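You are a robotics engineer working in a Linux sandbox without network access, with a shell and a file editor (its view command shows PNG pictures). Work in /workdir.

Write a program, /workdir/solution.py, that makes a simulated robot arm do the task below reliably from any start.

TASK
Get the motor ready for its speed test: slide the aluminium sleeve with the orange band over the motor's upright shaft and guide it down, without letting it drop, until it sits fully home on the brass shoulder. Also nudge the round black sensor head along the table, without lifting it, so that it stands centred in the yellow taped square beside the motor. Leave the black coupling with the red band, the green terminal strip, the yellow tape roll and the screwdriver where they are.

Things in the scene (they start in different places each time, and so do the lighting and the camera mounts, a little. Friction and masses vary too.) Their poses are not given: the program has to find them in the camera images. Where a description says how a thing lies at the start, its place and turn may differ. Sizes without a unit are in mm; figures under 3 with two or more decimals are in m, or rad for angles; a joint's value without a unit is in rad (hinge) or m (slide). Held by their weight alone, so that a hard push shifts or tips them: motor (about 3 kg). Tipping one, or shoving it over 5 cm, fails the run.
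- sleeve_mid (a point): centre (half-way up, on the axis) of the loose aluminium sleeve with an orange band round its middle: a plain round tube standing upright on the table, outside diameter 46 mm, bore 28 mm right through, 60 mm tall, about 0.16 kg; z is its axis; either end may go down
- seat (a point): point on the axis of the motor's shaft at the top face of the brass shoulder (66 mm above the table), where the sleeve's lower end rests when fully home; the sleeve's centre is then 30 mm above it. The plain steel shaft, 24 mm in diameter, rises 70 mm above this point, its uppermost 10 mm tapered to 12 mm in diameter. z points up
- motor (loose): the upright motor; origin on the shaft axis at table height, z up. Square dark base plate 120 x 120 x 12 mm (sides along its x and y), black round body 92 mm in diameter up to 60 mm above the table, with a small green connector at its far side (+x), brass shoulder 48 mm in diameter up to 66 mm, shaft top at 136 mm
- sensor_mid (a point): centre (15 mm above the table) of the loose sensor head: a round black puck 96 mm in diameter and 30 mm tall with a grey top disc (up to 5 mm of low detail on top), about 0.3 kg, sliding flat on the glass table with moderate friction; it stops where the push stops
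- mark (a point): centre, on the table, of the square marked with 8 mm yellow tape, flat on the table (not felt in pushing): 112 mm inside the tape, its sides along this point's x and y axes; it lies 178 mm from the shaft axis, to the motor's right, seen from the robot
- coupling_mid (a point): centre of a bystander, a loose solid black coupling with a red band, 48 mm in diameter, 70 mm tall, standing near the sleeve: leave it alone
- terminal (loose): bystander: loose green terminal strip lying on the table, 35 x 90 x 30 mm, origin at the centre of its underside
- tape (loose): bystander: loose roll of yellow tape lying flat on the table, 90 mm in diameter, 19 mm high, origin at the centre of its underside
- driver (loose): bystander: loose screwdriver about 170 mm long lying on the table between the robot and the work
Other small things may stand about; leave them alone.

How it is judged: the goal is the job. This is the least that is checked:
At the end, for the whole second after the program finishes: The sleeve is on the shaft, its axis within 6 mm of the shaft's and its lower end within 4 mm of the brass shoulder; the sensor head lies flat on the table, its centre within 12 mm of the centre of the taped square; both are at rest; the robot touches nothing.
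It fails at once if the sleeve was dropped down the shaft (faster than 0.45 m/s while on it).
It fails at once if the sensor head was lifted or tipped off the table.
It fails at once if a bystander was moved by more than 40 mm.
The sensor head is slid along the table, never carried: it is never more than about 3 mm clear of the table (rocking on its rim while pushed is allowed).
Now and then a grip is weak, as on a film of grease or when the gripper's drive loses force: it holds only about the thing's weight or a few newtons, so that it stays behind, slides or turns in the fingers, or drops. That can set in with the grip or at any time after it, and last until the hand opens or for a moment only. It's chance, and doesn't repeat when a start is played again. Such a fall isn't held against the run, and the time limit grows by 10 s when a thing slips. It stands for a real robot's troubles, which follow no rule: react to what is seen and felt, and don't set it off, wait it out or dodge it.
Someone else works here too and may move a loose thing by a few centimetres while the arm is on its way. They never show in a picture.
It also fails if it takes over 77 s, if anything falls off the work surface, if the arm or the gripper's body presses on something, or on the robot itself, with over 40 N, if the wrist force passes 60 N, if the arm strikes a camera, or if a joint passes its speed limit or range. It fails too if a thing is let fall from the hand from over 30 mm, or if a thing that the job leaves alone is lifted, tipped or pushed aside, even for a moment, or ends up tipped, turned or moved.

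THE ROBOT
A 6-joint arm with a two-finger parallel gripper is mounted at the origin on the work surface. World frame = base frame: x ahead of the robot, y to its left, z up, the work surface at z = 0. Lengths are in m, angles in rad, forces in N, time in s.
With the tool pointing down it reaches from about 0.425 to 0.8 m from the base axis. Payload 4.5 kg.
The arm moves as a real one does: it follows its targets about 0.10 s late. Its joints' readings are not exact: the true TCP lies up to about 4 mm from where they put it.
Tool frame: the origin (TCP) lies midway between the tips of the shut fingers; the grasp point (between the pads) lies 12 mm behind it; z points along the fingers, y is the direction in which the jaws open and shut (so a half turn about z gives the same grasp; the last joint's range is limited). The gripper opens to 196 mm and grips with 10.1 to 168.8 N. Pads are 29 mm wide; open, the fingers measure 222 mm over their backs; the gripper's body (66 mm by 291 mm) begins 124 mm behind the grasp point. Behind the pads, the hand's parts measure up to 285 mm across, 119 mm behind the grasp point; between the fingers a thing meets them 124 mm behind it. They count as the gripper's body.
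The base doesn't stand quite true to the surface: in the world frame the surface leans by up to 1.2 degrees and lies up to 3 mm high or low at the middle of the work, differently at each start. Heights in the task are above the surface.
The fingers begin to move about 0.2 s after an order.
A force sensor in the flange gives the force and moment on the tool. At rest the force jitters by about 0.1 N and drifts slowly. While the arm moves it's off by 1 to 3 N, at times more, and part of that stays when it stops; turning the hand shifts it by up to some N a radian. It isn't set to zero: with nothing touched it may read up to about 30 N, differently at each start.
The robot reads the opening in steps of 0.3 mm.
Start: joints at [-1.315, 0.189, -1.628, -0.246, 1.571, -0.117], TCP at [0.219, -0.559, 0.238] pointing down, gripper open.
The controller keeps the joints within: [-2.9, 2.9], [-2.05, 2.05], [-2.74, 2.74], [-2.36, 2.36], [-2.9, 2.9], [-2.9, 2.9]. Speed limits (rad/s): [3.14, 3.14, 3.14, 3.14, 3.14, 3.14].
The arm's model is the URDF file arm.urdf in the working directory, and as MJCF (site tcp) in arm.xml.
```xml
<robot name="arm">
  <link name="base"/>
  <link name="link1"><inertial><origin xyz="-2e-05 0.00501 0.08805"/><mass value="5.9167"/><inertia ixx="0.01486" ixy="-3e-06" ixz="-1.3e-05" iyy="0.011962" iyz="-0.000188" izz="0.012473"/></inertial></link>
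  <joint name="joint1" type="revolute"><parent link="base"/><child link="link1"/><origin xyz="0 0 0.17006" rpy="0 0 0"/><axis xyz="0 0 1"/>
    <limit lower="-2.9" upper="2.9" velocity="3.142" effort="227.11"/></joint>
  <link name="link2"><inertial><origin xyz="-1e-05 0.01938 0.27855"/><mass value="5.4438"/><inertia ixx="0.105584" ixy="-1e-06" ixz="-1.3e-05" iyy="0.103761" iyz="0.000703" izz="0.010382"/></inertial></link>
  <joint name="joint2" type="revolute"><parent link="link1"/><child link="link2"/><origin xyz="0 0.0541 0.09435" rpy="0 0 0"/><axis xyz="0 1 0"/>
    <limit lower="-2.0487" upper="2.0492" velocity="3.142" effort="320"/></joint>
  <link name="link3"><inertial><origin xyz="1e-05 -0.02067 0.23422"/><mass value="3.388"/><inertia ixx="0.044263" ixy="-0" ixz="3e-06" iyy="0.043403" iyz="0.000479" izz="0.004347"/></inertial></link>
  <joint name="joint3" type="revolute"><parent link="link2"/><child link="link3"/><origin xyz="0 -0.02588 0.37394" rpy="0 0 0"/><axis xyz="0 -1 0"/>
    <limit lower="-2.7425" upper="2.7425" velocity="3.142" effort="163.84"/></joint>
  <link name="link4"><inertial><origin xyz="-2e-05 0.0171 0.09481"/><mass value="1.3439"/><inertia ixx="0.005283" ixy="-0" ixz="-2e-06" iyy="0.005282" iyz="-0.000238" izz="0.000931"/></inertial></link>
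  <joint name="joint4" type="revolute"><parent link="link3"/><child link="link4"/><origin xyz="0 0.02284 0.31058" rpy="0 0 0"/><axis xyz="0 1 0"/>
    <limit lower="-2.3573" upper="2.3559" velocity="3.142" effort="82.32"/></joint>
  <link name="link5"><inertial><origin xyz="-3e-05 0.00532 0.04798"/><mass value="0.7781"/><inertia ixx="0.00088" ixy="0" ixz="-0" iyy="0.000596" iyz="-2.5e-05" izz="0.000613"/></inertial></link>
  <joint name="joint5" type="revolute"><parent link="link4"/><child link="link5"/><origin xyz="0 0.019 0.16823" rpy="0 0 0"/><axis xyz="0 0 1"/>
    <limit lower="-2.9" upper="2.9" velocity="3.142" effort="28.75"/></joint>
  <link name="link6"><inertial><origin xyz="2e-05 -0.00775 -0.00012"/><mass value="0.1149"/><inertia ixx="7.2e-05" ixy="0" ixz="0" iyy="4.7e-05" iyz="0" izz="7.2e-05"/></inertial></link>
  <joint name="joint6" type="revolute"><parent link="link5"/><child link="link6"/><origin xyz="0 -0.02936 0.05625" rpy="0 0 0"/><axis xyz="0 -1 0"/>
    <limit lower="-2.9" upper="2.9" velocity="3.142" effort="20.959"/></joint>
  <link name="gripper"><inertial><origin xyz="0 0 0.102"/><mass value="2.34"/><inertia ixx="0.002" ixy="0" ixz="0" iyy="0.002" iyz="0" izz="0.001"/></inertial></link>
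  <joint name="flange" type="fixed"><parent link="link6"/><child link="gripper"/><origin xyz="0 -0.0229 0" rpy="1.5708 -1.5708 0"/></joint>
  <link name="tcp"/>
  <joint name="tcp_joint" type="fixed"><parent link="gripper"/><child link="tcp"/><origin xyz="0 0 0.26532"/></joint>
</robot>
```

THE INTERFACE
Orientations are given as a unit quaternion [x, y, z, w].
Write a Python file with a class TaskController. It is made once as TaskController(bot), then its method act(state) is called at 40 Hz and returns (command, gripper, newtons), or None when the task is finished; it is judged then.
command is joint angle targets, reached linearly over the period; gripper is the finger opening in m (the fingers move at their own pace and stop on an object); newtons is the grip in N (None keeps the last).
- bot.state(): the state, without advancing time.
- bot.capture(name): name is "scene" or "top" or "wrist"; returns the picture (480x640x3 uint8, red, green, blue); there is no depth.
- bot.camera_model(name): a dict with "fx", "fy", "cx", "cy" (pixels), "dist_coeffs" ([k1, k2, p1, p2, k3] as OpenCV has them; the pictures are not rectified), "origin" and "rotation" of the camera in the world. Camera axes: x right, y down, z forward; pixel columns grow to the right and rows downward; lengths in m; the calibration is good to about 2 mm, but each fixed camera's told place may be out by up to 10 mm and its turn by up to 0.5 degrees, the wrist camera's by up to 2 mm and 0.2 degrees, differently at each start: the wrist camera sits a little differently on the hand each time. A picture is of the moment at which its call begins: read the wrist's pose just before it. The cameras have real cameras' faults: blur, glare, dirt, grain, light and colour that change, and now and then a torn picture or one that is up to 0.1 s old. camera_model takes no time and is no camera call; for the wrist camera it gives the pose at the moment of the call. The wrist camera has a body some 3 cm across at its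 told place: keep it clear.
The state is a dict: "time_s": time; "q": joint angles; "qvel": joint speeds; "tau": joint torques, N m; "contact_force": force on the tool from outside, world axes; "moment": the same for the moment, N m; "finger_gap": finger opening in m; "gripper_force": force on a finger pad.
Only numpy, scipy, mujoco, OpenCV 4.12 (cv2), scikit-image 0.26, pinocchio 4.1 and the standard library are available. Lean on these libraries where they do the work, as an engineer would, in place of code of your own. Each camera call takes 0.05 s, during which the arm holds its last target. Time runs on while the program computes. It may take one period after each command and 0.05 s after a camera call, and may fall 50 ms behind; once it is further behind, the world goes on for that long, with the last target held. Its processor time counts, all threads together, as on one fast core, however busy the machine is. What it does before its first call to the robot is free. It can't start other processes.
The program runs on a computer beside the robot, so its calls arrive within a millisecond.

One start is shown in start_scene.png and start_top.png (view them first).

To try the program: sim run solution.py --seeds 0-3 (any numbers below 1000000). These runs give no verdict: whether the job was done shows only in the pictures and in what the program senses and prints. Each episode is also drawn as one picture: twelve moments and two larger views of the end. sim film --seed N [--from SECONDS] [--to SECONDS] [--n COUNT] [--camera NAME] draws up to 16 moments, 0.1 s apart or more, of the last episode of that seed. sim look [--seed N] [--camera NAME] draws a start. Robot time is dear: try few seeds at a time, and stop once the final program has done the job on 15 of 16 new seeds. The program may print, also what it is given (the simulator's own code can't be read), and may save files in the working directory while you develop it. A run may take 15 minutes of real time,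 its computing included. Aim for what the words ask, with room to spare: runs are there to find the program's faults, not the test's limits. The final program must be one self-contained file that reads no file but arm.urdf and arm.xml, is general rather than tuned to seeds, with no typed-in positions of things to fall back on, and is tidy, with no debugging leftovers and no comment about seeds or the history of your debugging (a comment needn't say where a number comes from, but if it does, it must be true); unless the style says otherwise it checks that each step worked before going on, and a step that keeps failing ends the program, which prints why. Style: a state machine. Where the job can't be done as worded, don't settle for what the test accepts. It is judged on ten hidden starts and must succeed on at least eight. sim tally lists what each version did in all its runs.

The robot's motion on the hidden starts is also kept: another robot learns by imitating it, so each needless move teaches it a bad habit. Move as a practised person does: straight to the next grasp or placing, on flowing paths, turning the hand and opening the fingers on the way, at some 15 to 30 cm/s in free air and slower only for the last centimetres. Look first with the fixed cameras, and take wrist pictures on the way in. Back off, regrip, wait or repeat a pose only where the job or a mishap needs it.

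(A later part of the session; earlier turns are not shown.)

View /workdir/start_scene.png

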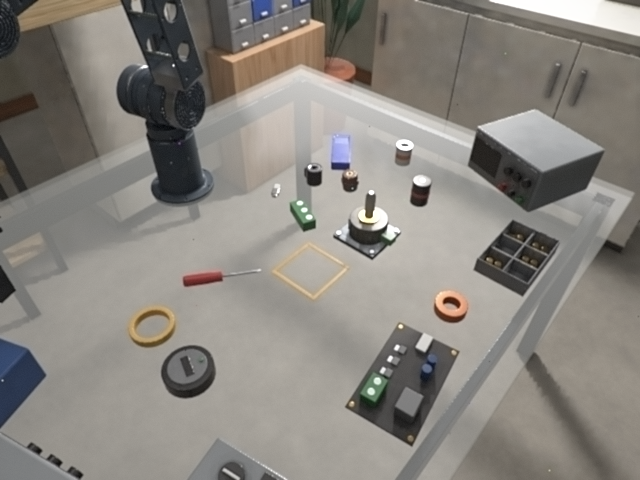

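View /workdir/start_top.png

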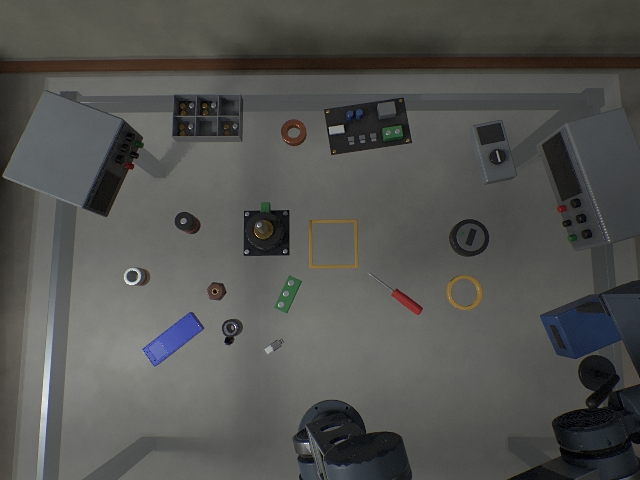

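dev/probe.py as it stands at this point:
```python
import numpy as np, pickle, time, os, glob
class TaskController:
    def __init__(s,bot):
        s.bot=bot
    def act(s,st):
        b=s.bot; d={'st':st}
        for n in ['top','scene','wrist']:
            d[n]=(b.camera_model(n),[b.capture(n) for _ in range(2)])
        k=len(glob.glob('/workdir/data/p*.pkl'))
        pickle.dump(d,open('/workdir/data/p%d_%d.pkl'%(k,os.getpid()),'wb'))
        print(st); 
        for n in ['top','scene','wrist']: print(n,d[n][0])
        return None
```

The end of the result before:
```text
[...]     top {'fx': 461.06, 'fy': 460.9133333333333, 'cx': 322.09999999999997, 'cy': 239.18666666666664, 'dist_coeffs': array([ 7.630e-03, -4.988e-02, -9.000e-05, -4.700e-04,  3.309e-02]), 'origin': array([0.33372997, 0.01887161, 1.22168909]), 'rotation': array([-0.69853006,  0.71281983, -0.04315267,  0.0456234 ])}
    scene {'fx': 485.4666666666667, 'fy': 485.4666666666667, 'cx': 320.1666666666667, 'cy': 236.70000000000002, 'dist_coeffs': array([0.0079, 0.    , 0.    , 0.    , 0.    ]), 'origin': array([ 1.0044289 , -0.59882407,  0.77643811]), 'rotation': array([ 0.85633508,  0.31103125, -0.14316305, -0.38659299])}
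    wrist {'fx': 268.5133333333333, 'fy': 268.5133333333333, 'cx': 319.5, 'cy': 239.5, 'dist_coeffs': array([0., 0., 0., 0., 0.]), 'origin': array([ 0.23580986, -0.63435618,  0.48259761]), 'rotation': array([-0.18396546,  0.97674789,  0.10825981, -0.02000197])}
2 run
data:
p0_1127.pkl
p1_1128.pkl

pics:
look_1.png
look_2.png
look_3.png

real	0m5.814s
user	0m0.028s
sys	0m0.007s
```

```bash
cd /workdir; sed -i '/print/d' dev/probe.py; sim run dev/probe.py --seeds 2-15 | grep -c ran; ls data; cat > dev/common.py <<'E'
import pickle,glob,re,numpy as np,cv2
def load():
    fs=sorted(glob.glob('/workdir/data/p*.pkl'),key=lambda f:int(re.findall(r'_(\d+)',f)[0]))
    return [pickle.load(open(f,'rb')) for f in fs]
def save(n,im): cv2.imwrite('/workdir/pics/'+n+'.png',im[...,::-1] if im.ndim==3 else im)
def grid(ims,c):
    ims=list(ims)
    while len(ims)%c: ims.append(np.zeros_like(ims[0]))
    return np.vstack([np.hstack(ims[i:i+c]) for i in range(0,len(ims),c)])
E
cd dev; python -c "
from common import *
D=load()
save('t0',grid([d['top'][1][0] for d in D[:9]],3))
save('t1',grid([d['top'][1][0] for d in D[9:]],3))
save('s0',grid([d['scene'][1][0] for d in D[:9]],3))
"
```

```text
14
p0_1127.pkl
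p10_4468.pkl
p11_4506.pkl
p12_4503.pkl
p13_4509.pkl
p14_5749.pkl
p15_5859.pkl
p1_1128.pkl
p2_1843.pkl
p3_1848.pkl
p4_1845.pkl
p5_1846.pkl
p6_3114.pkl
p7_3170.pkl
p8_3173.pkl
p9_3176.pkl
```

View /workdir/pics/t0.png

View /workdir/pics/t1.png

View /workdir/pics/s0.png

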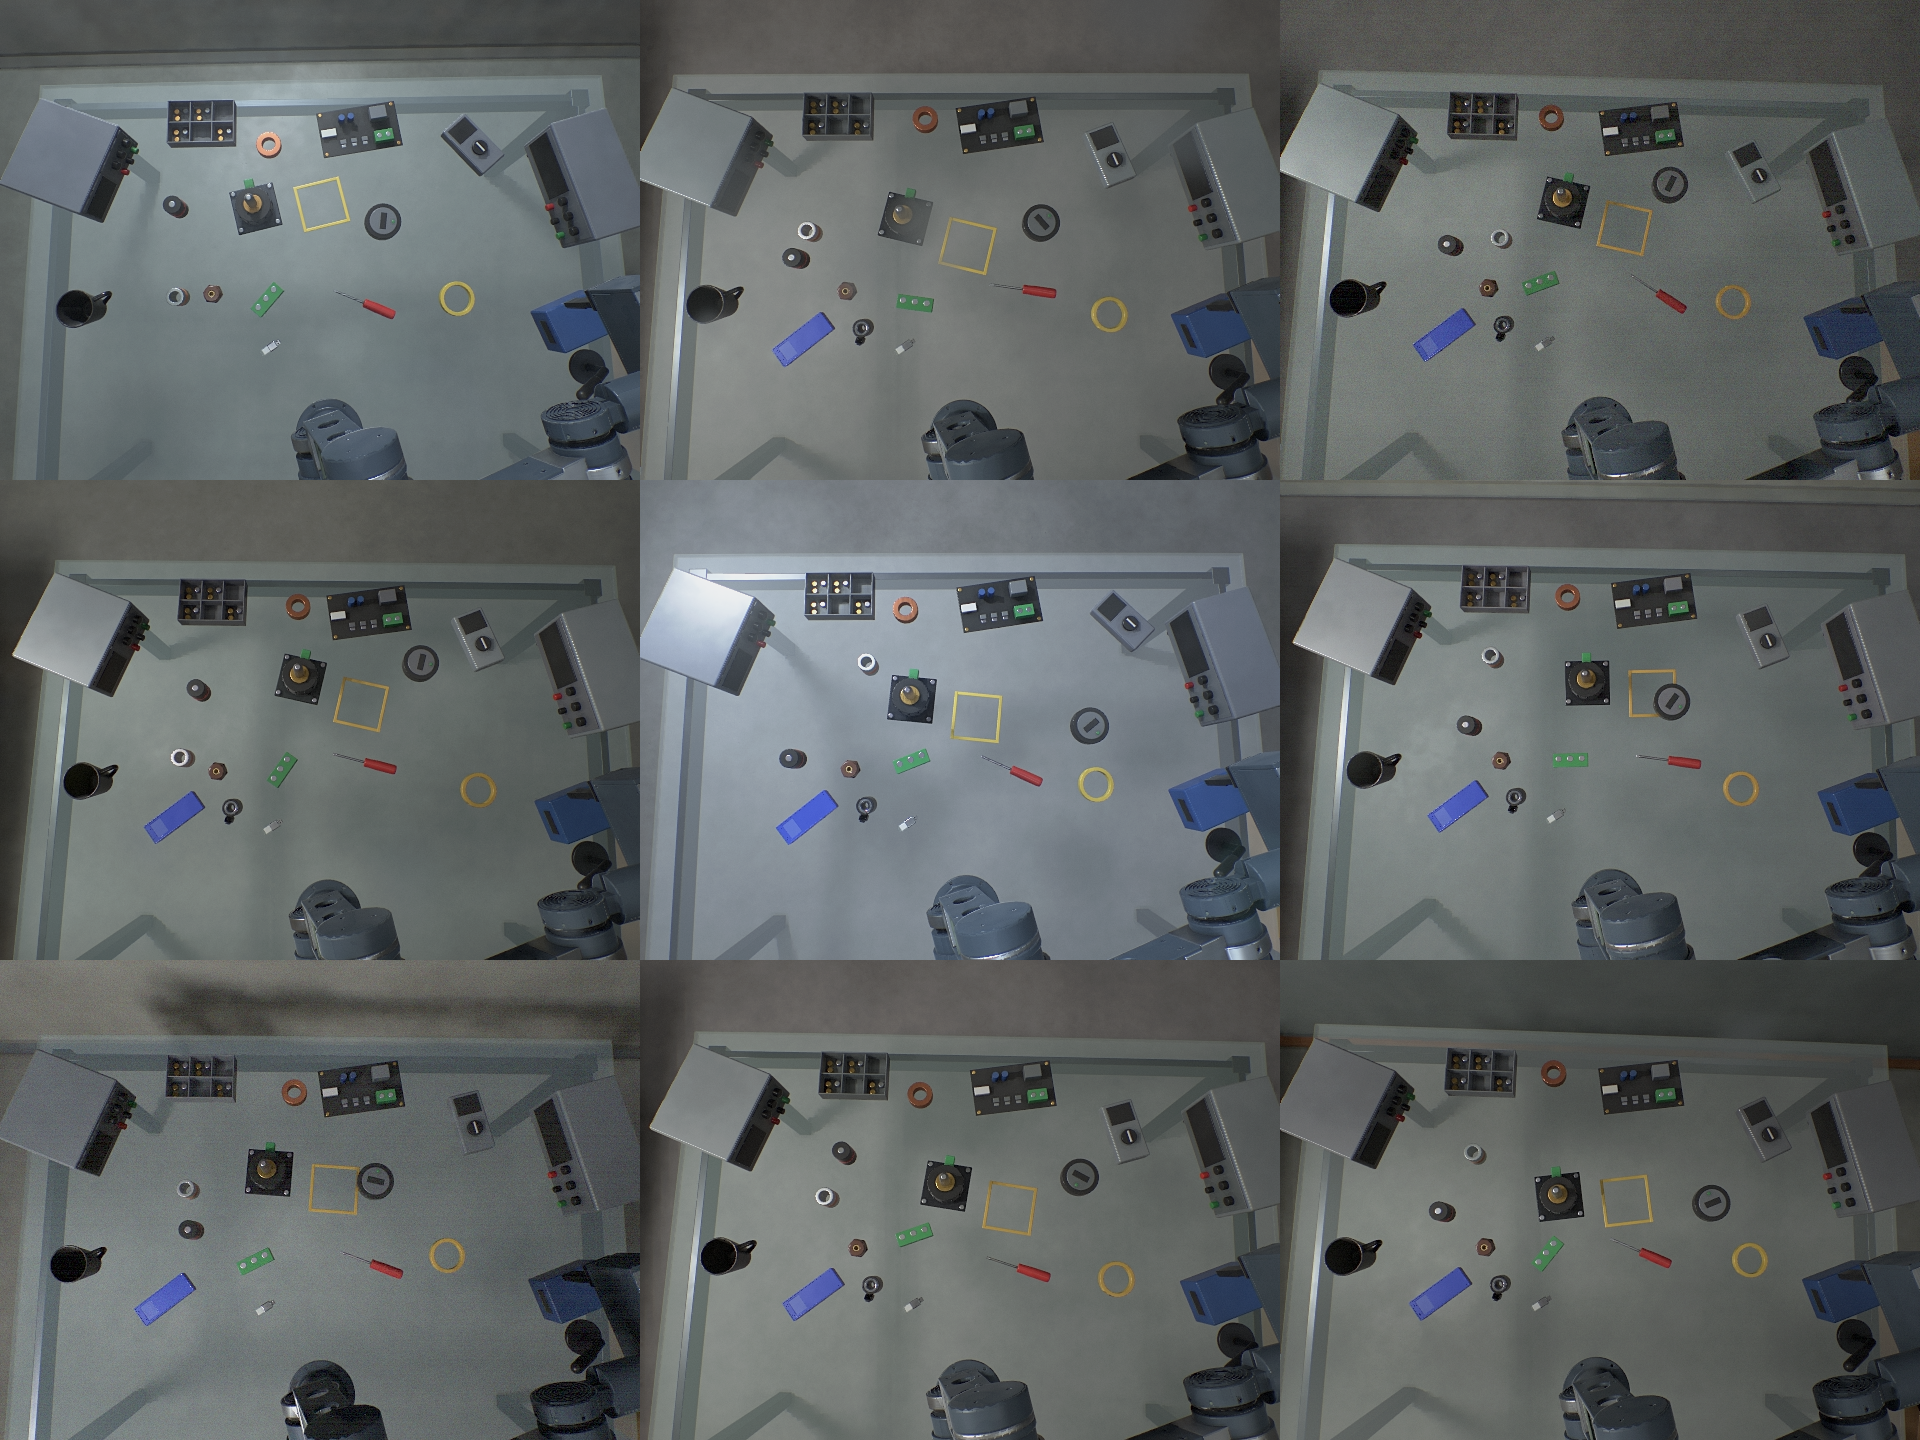

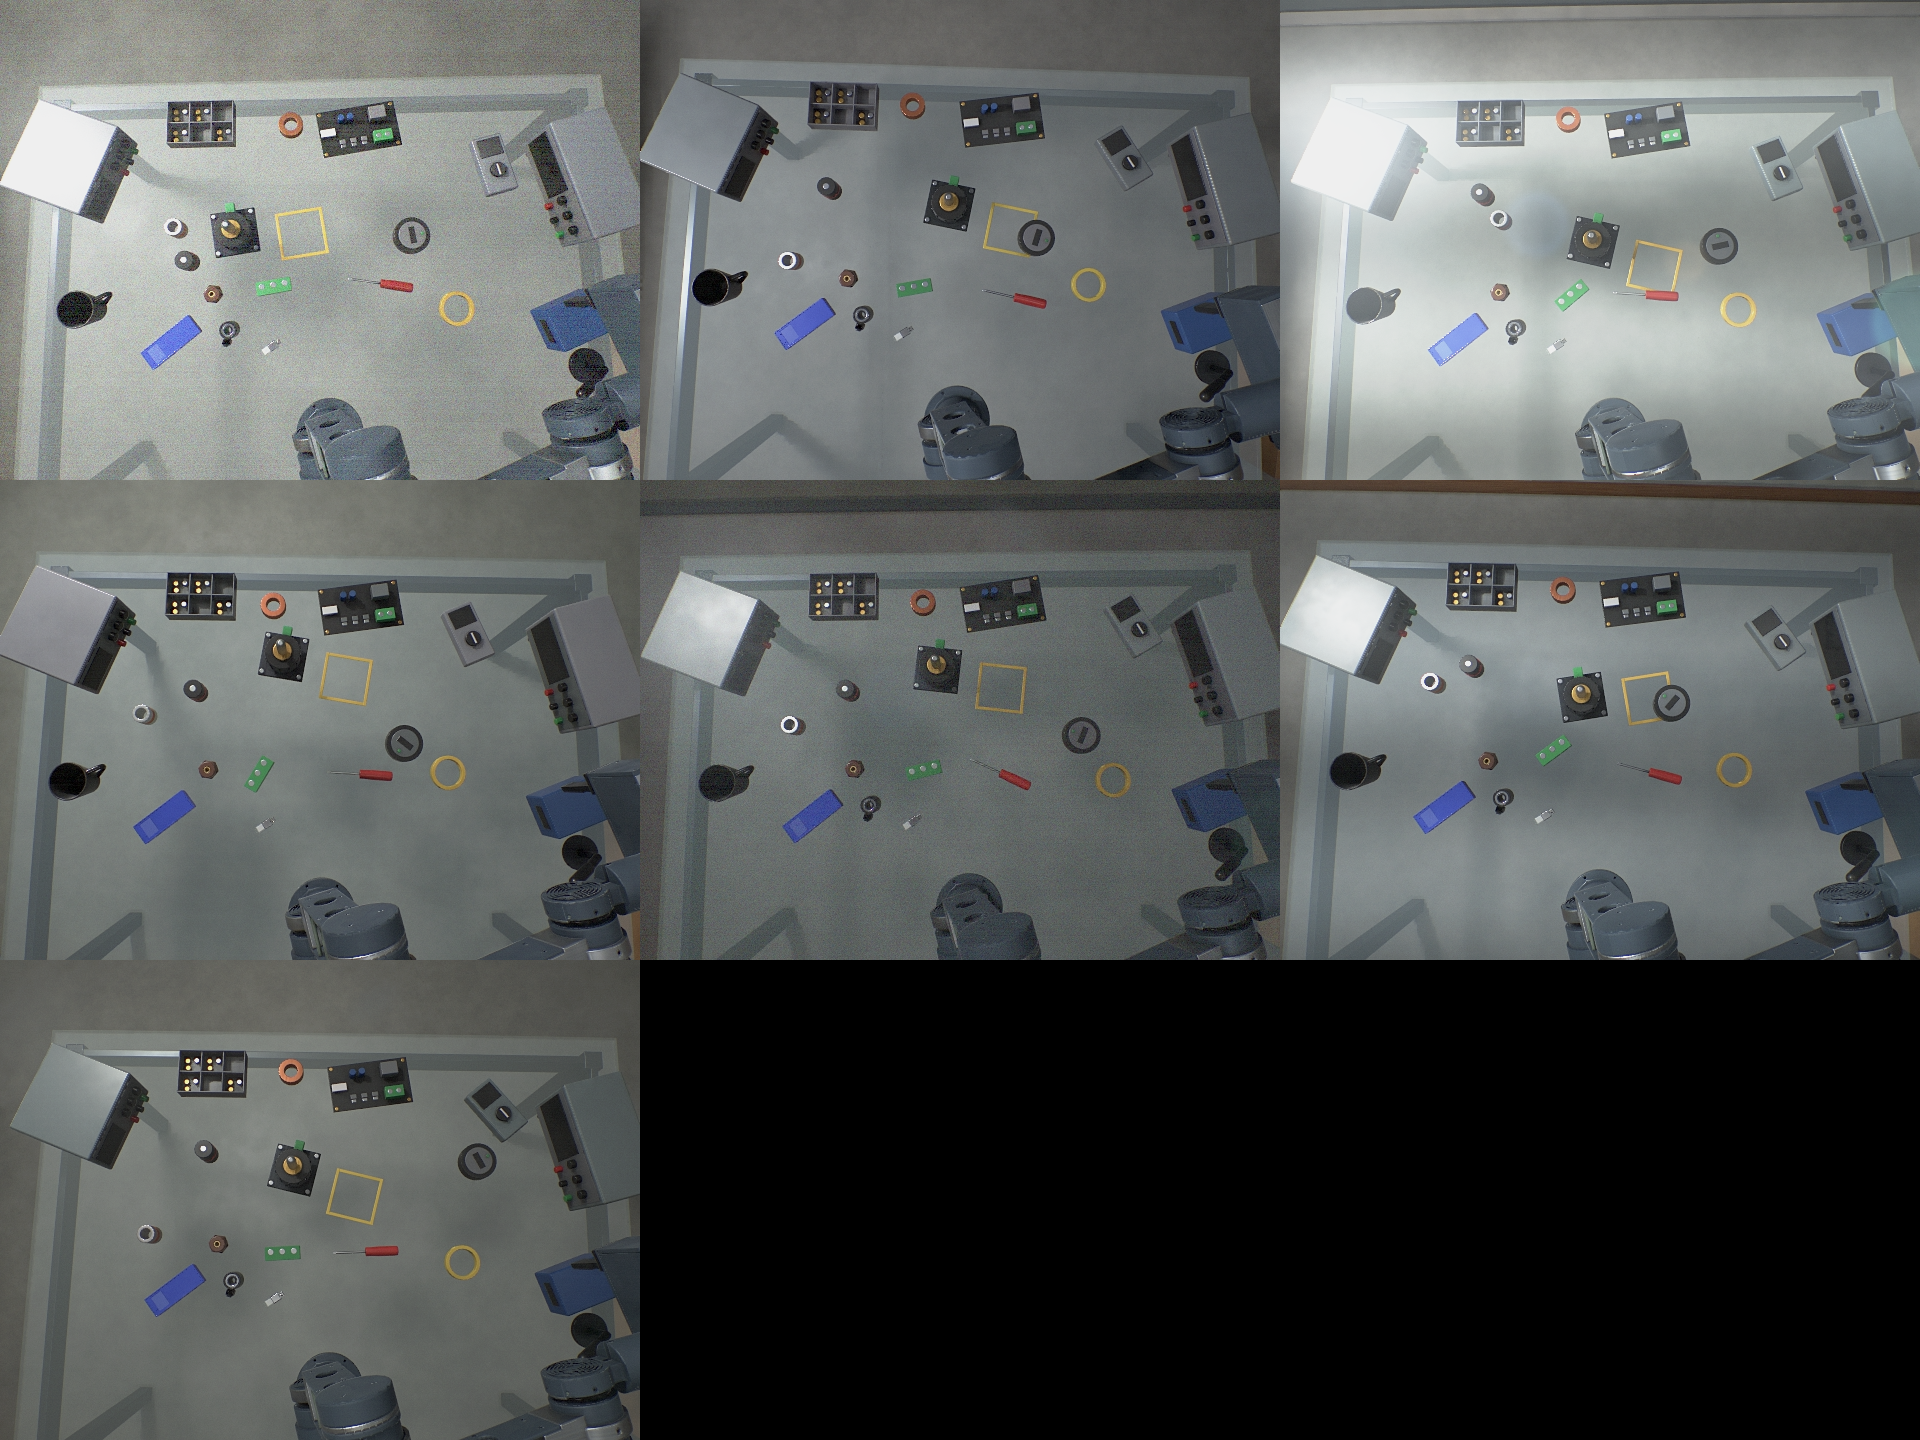

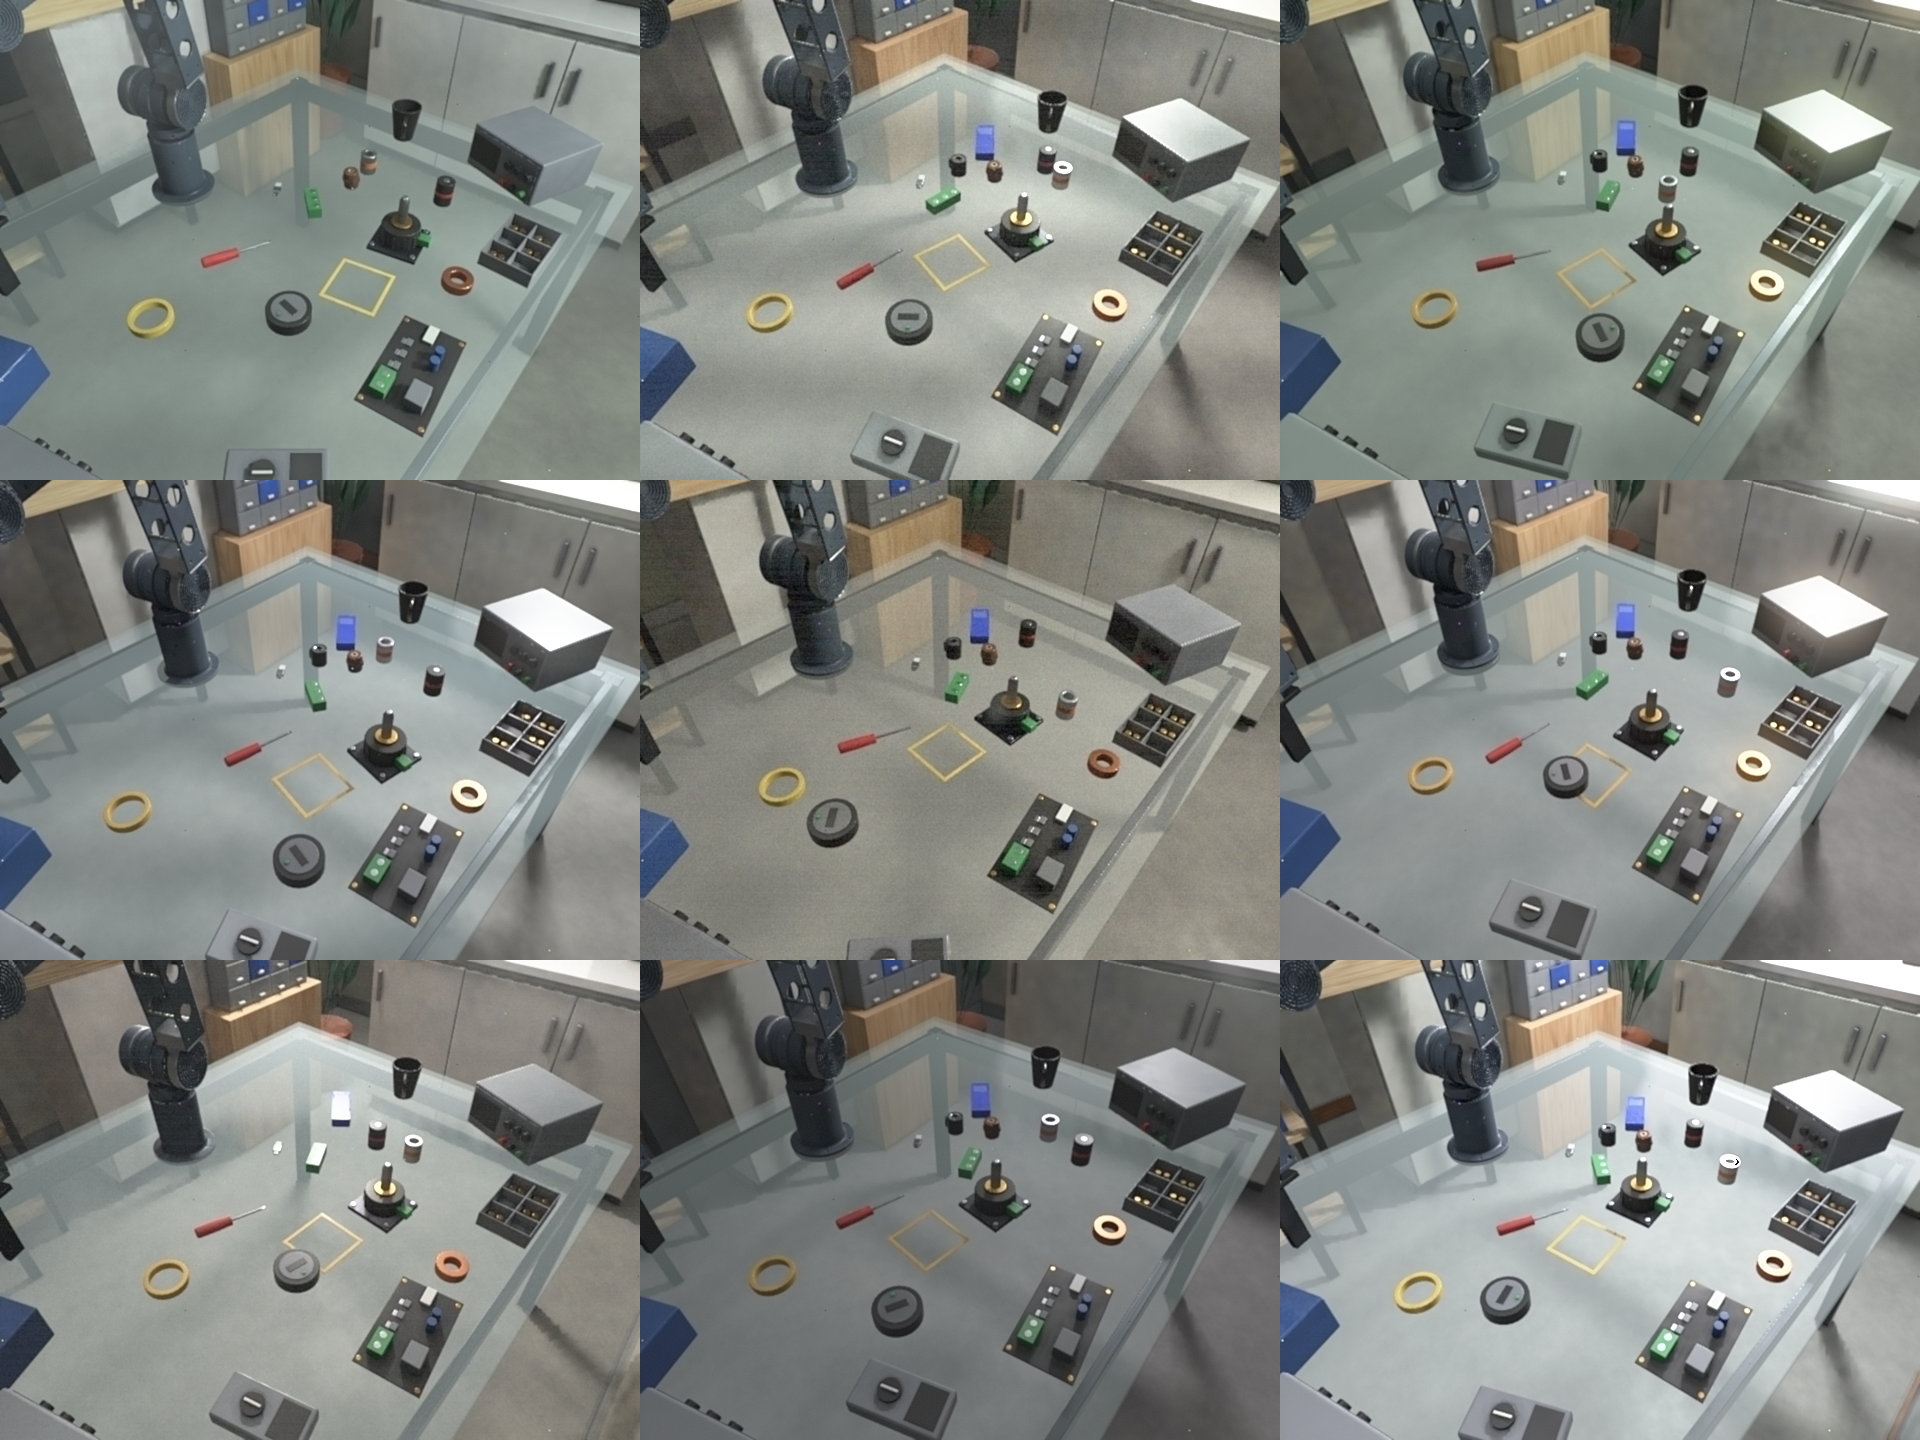

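```bash
cd /workdir/dev; cat > k.py <<'E'
from common import *
import mujoco
from scipy.spatial.transform import Rotation as Ro
np.set_printoptions(precision=4,suppress=True)
m=mujoco.MjModel.from_xml_path('../arm.xml'); d=mujoco.MjData(m)
def fk(q):
    d.qpos[:]=q; mujoco.mj_kinematics(m,d); mujoco.mj_comPos(m,d); return d.site_xpos[0].copy(), d.site_xmat[0].reshape(3,3).copy()
D=load()
for x in D[:4]:
    p,R=fk(x['st']['q']); c=x['wrist'][0]
    print(p,R.T@(c['origin']-p), Ro.from_matrix(R.T@Ro.from_quat(c['rotation']).as_matrix()).as_rotvec())
print(R, R.T@Ro.from_quat(c['rotation']).as_matrix())
def ik(q,p,R):
    q=q.copy();J=np.zeros((6,6))
    for i in range(200):
        a,B=fk(q); e=np.r_[p-a,Ro.from_matrix(R@B.T).as_rotvec()]
        mujoco.mj_jacSite(m,d,J[:3],J[3:],0); dq=np.linalg.solve(J.T@J+1e-5*np.eye(6),J.T@e); q+=dq*min(1,.2/np.abs(dq).max())
    return q,np.abs(e).max()
for z in (.01,.12,.25):
  for r in (.3,.35,.4,.425,.5,.7,.8,.85):
    print(z,r,*ik(np.array([0,.2,-1.6,-.2,1.57,0]),np.array([r,0,z]),np.diag([-1.,1,-1])))
E
python k.py; python -c "
from common import *
D=load()
save('z0',grid([cv2.resize(d['top'][1][0][160:350,120:330],None,fx=2.2,fy=2.2,interpolation=cv2.INTER_CUBIC) for d in D],4))
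save('z1',grid([cv2.resize(d['scene'][1][0][110:270,290:480],None,fx=2.5,fy=2.5,interpolation=cv2.INTER_CUBIC) for d in D],4))
"
```

View /workdir/pics/z0.png

View /workdir/pics/z1.png

```text
[ 0.2184 -0.5584  0.2377] [ 0.0767  0.0115 -0.245 ] [-0.1715 -0.1725  1.5644]
[ 0.2184 -0.5584  0.238 ] [ 0.0767  0.0114 -0.245 ] [-0.1714 -0.1724  1.5644]
[ 0.2185 -0.5586  0.2383] [ 0.0767  0.0115 -0.2451] [-0.1714 -0.1723  1.5644]
[ 0.2184 -0.5583  0.2377] [ 0.0767  0.0115 -0.245 ] [-0.1715 -0.1724  1.5644]
[[ 0.3642 -0.9313 -0.0004]
 [-0.9313 -0.3642  0.0016]
 [-0.0016 -0.0002 -1.    ]] [[-0.0005 -0.9761 -0.2172]
 [ 1.     -0.0004 -0.0007]
 [ 0.0006 -0.2172  0.9761]]
0.01 0.3 [-0.2357  0.0968 -2.9445 -1.4705  1.5708 -3.3773] 2.775557561562892e-16
0.01 0.35 [-0.2015  0.168  -2.7926 -1.3898  1.5708 -3.3431] 3.885780586188048e-16
0.01 0.4 [-0.1761  0.2404 -2.6397 -1.3092  1.5708 -3.3177] 1.7520707107365752e-16
0.01 0.425 [-0.1656  0.2771 -2.5624 -1.2686  1.5708 -3.3072] 2.2204460492503126e-16
0.01 0.5 [-0.1406  0.3897 -2.3252 -1.1441  1.5708 -3.2822] 5.551115123125783e-17
0.01 0.7 [-0.1003  0.728  -1.6118 -0.769   1.5708 -3.2419] 1.1102230246251568e-16
0.01 0.8 [-0.0877  0.9469 -1.1476 -0.5236  1.5708 -3.2293] 1.6653345369377348e-16
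0.01 0.85 [-0.0825  1.0918 -0.8381 -0.3591  1.5708 -3.2241] 1.1102230246251565e-16
0.12 0.3 [-0.2357 -0.6054 -2.6234 -0.4472  1.5708 -3.3773] 2.7755575615628914e-16
0.12 0.35 [-0.2015 -0.3802 -2.546  -0.5949  1.5708 -3.3431] 1.1102230246251568e-16
0.12 0.4 [-0.1761 -0.1982 -2.4414 -0.6724  1.5708 -3.3177] 1.6653345369377348e-16
0.12 0.425 [-0.1656 -0.1192 -2.3818 -0.6918  1.5708 -3.3072] 2.220446049250313e-16
0.12 0.5 [-0.1406  0.0869 -2.1809 -0.697   1.5708 -3.2822] 1.665334536937735e-16
0.12 0.7 [-0.1003  0.5553 -1.4998 -0.4842  1.5708 -3.2419] 1.1102230246251568e-16
0.12 0.8 [-0.0877  0.8184 -1.0209 -0.2685  1.5708 -3.2293] 4.440892098500626e-16
0.12 0.85 [-0.0825  0.9946 -0.6748 -0.0986  1.5708 -3.2241] 3.3306690738754696e-16
0.25 0.3 [-0.2357 -0.7066 -2.217   0.0605  1.5708 -3.3773] 1.6653345369377348e-16
0.25 0.35 [-0.2015 -0.538  -2.1666 -0.0578  1.5708 -3.3431] 1.665334536937735e-16
0.25 0.4 [-0.1761 -0.3782 -2.0922 -0.1433  1.5708 -3.3177] 1.6653345369377348e-16
0.25 0.425 [-0.1656 -0.3019 -2.047  -0.1743  1.5708 -3.3072] 2.7755575615628914e-16
0.25 0.5 [-0.1406 -0.0861 -1.8822 -0.2253  1.5708 -3.2822] 5.551115123125783e-17
0.25 0.7 [-0.1003  0.4517 -1.2265 -0.1073  1.5708 -3.2419] 1.665334536937735e-16
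0.25 0.8 [-0.0877  0.7849 -0.6613  0.1247  1.5708 -3.2293] 1.6653345369377348e-16
0.25 0.85 [-0.0829  1.0297 -0.1942  0.3455  1.5709 -3.2245] 0.006972822059234662
```

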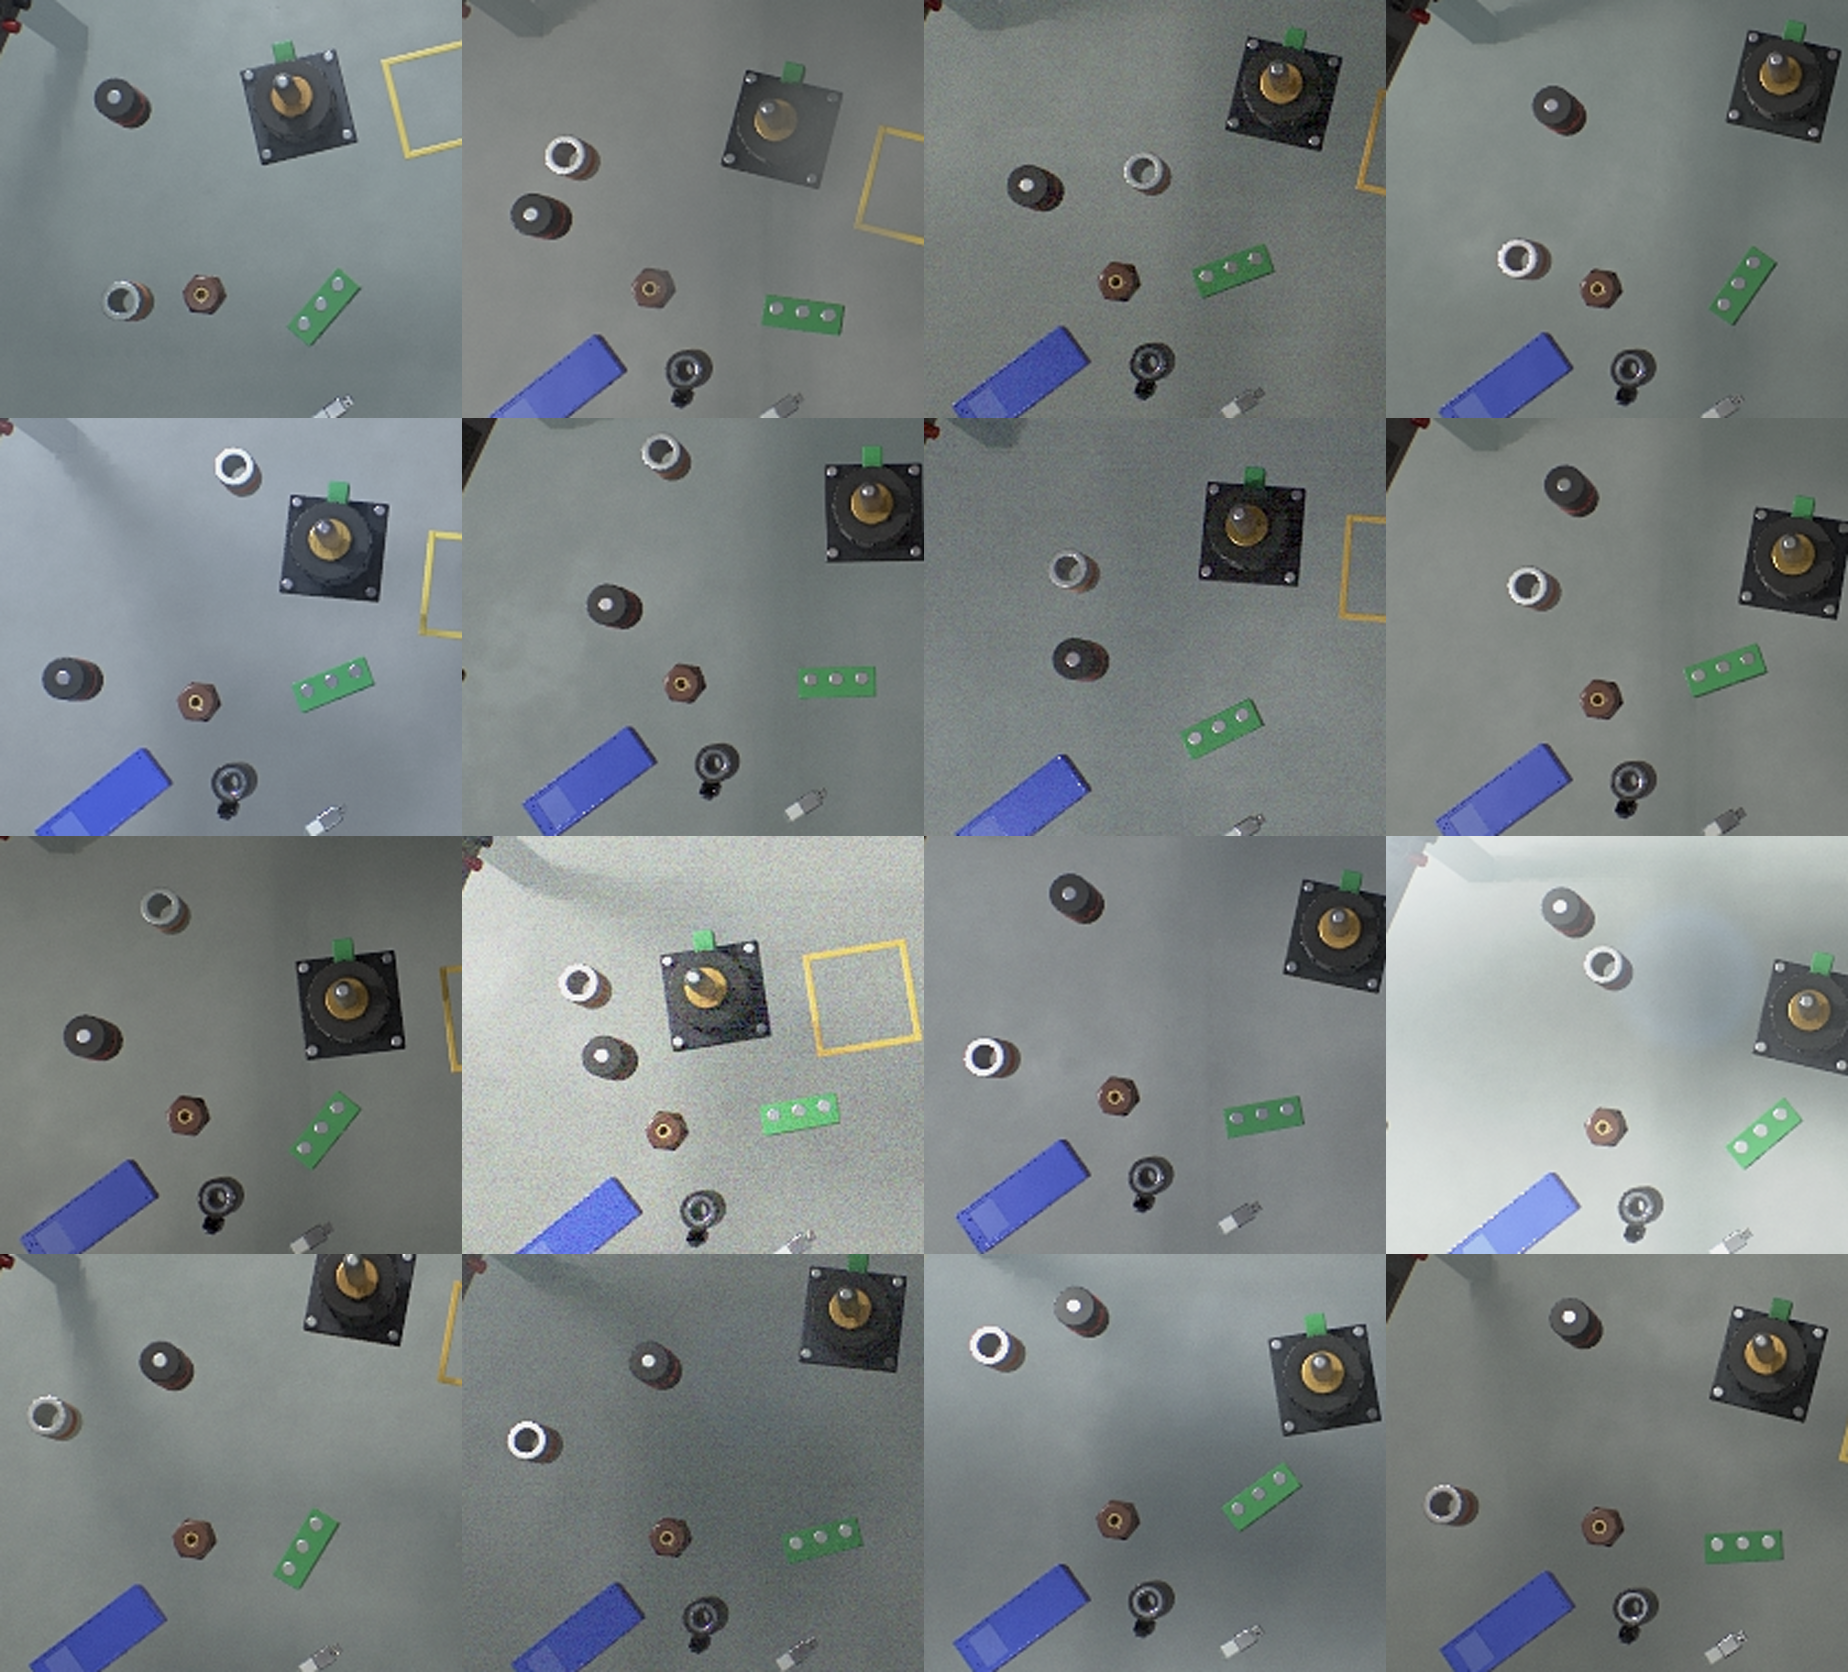

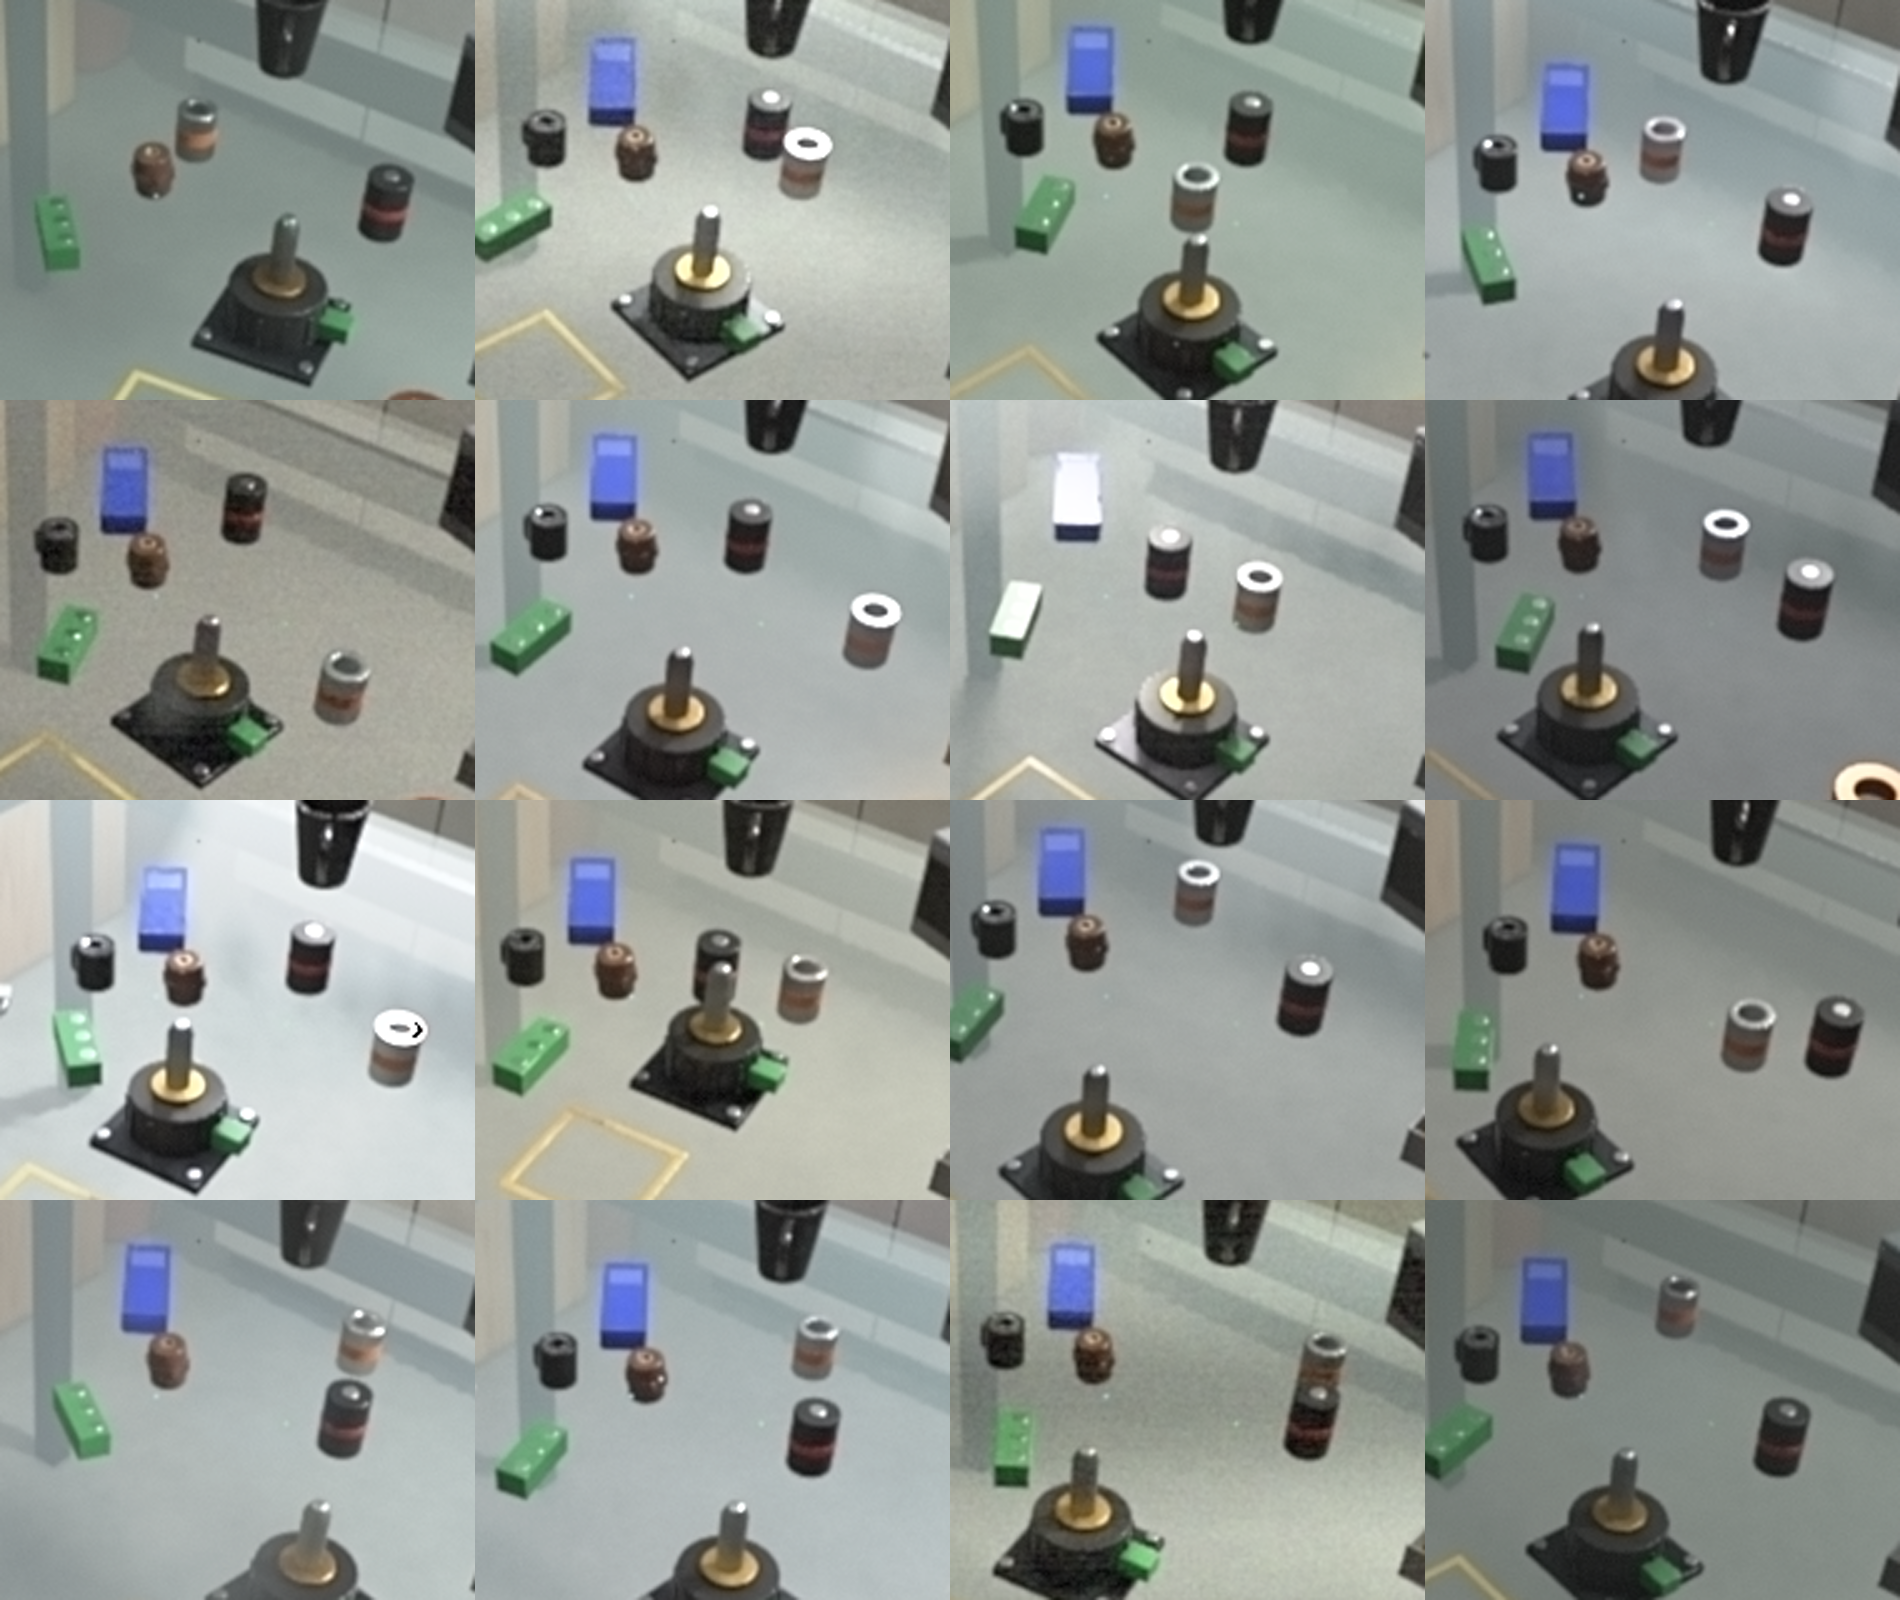

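```bash
cd /workdir/dev; cat > v0.py <<'E'
import numpy as np, cv2, time
from scipy.spatial.transform import Rotation
from common import *
class View:
    def __init__(s,image,model):
        s.K=np.array([[model['fx'],0,model['cx']],[0,model['fy'],model['cy']],[0,0,1]])
        d=np.asarray(model['dist_coeffs'],float)
        s.image=cv2.undistort(image,s.K,d) if d.any() else image
        s.origin=np.asarray(model['origin']); s.R=Rotation.from_quat(model['rotation']).as_matrix()
        s.M=s.K@s.R.T
    def project(s,P):
        h=(P-s.origin)@s.M.T
        return h[...,:2]/h[...,2:]
    def plan(s,lo,shape,res,z):
        H=s.M@np.array([[0,res,lo[0]-s.origin[0]],[res,0,lo[1]-s.origin[1]],[0,0,z-s.origin[2]]])
        return cv2.warpPerspective(s.image,H,shape[::-1],flags=cv2.INTER_LINEAR|cv2.WARP_INVERSE_MAP,borderMode=cv2.BORDER_REPLICATE).astype(np.float32)
if __name__=='__main__':
    D=load()
    o=[]
    for d in D[:6]:
        v=View(d['top'][1][0],d['top'][0]); o.append(v.plan((.15,-.6),(350,600),.002,0.03).astype(np.uint8))
    save('a',grid(o,3))
E
python v0.py
cat > ex1.py <<'E'
import numpy as np, pickle, os, mujoco, sys
from scipy.spatial.transform import Rotation as Ro
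# scripted fly-over of seed 3 for wrist pictures and the arm's response
class TaskController:
    def __init__(s,bot):
        s.bot=bot; s.m=mujoco.MjModel.from_xml_path('arm.xml'); s.d=mujoco.MjData(s.m); s.g=s.run(); s.log=[]; s.pics=[]
    def fk(s,q):
        s.d.qpos[:]=q; mujoco.mj_kinematics(s.m,s.d); mujoco.mj_comPos(s.m,s.d); return s.d.site_xpos[0].copy(), s.d.site_xmat[0].reshape(3,3).copy()
    def ik(s,p,yaw):
        R=Ro.from_euler('z',yaw).as_matrix()@np.diag([1.,-1,-1]); J=np.zeros((6,6))
        for i in range(3):
            a,B=s.fk(s.q); e=np.r_[p-a,Ro.from_matrix(R@B.T).as_rotvec()]
            mujoco.mj_jacSite(s.m,s.d,J[:3],J[3:],0); s.q=s.q+np.linalg.solve(J.T@J+1e-6*np.eye(6),J.T@e)
        return s.q
    def go(s,x,T,gap,cap=()):
        x=np.array(x); n=int(T*40); x0=s.x.copy()
        for i in range(1,n+1):
            u=i/n; u=u**3*(10-15*u+6*u*u); s.x=x0+(x-x0)*u
            if i in cap: s.snap()
            yield s.ik(s.x[:3],s.x[3]),gap,40
    def snap(s,n='wrist'):
        st=s.bot.state(); s.pics.append((n,st,s.bot.camera_model(n),s.bot.capture(n)))
    def run(s):
        s.q=s.st['q'].copy(); p,R=s.fk(s.q); s.x=np.r_[p,np.arctan2(R[1,0],R[0,0])]
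        for x,T,gap,cap in PLAN:
            yield from s.go(x,T,gap,cap); yield from s.go(x,.3,gap); s.snap()
        s.snap('top'); s.snap('scene')
        pickle.dump((s.log,s.pics),open('/workdir/data/ex1.pkl','wb'))
    def act(s,st):
        s.st=st; r=next(s.g,None)
        if r: s.log.append((st,s.x.copy(),r[0].copy()))
        return r
E
python - <<'E'
from v0 import *
d=load()[3]; v=View(d['top'][1][0],d['top'][0])
for n,u,z in [('puck',(420.5,183),.03),('mark',(361,224),0),('motor',(299,194),.066),('sleeve',(181,277.5),.06)]:
    r=np.linalg.solve(v.M,[*u,1]); print(n,v.origin+r*(z-v.origin[2])/r[2])
E
```

```text
puck [ 0.64162907 -0.23667099  0.03      ]
mark [ 0.53523921 -0.08089785  0.        ]
motor [0.60126564 0.08311614 0.066     ]
sleeve [0.38458519 0.37902231 0.06      ]
```

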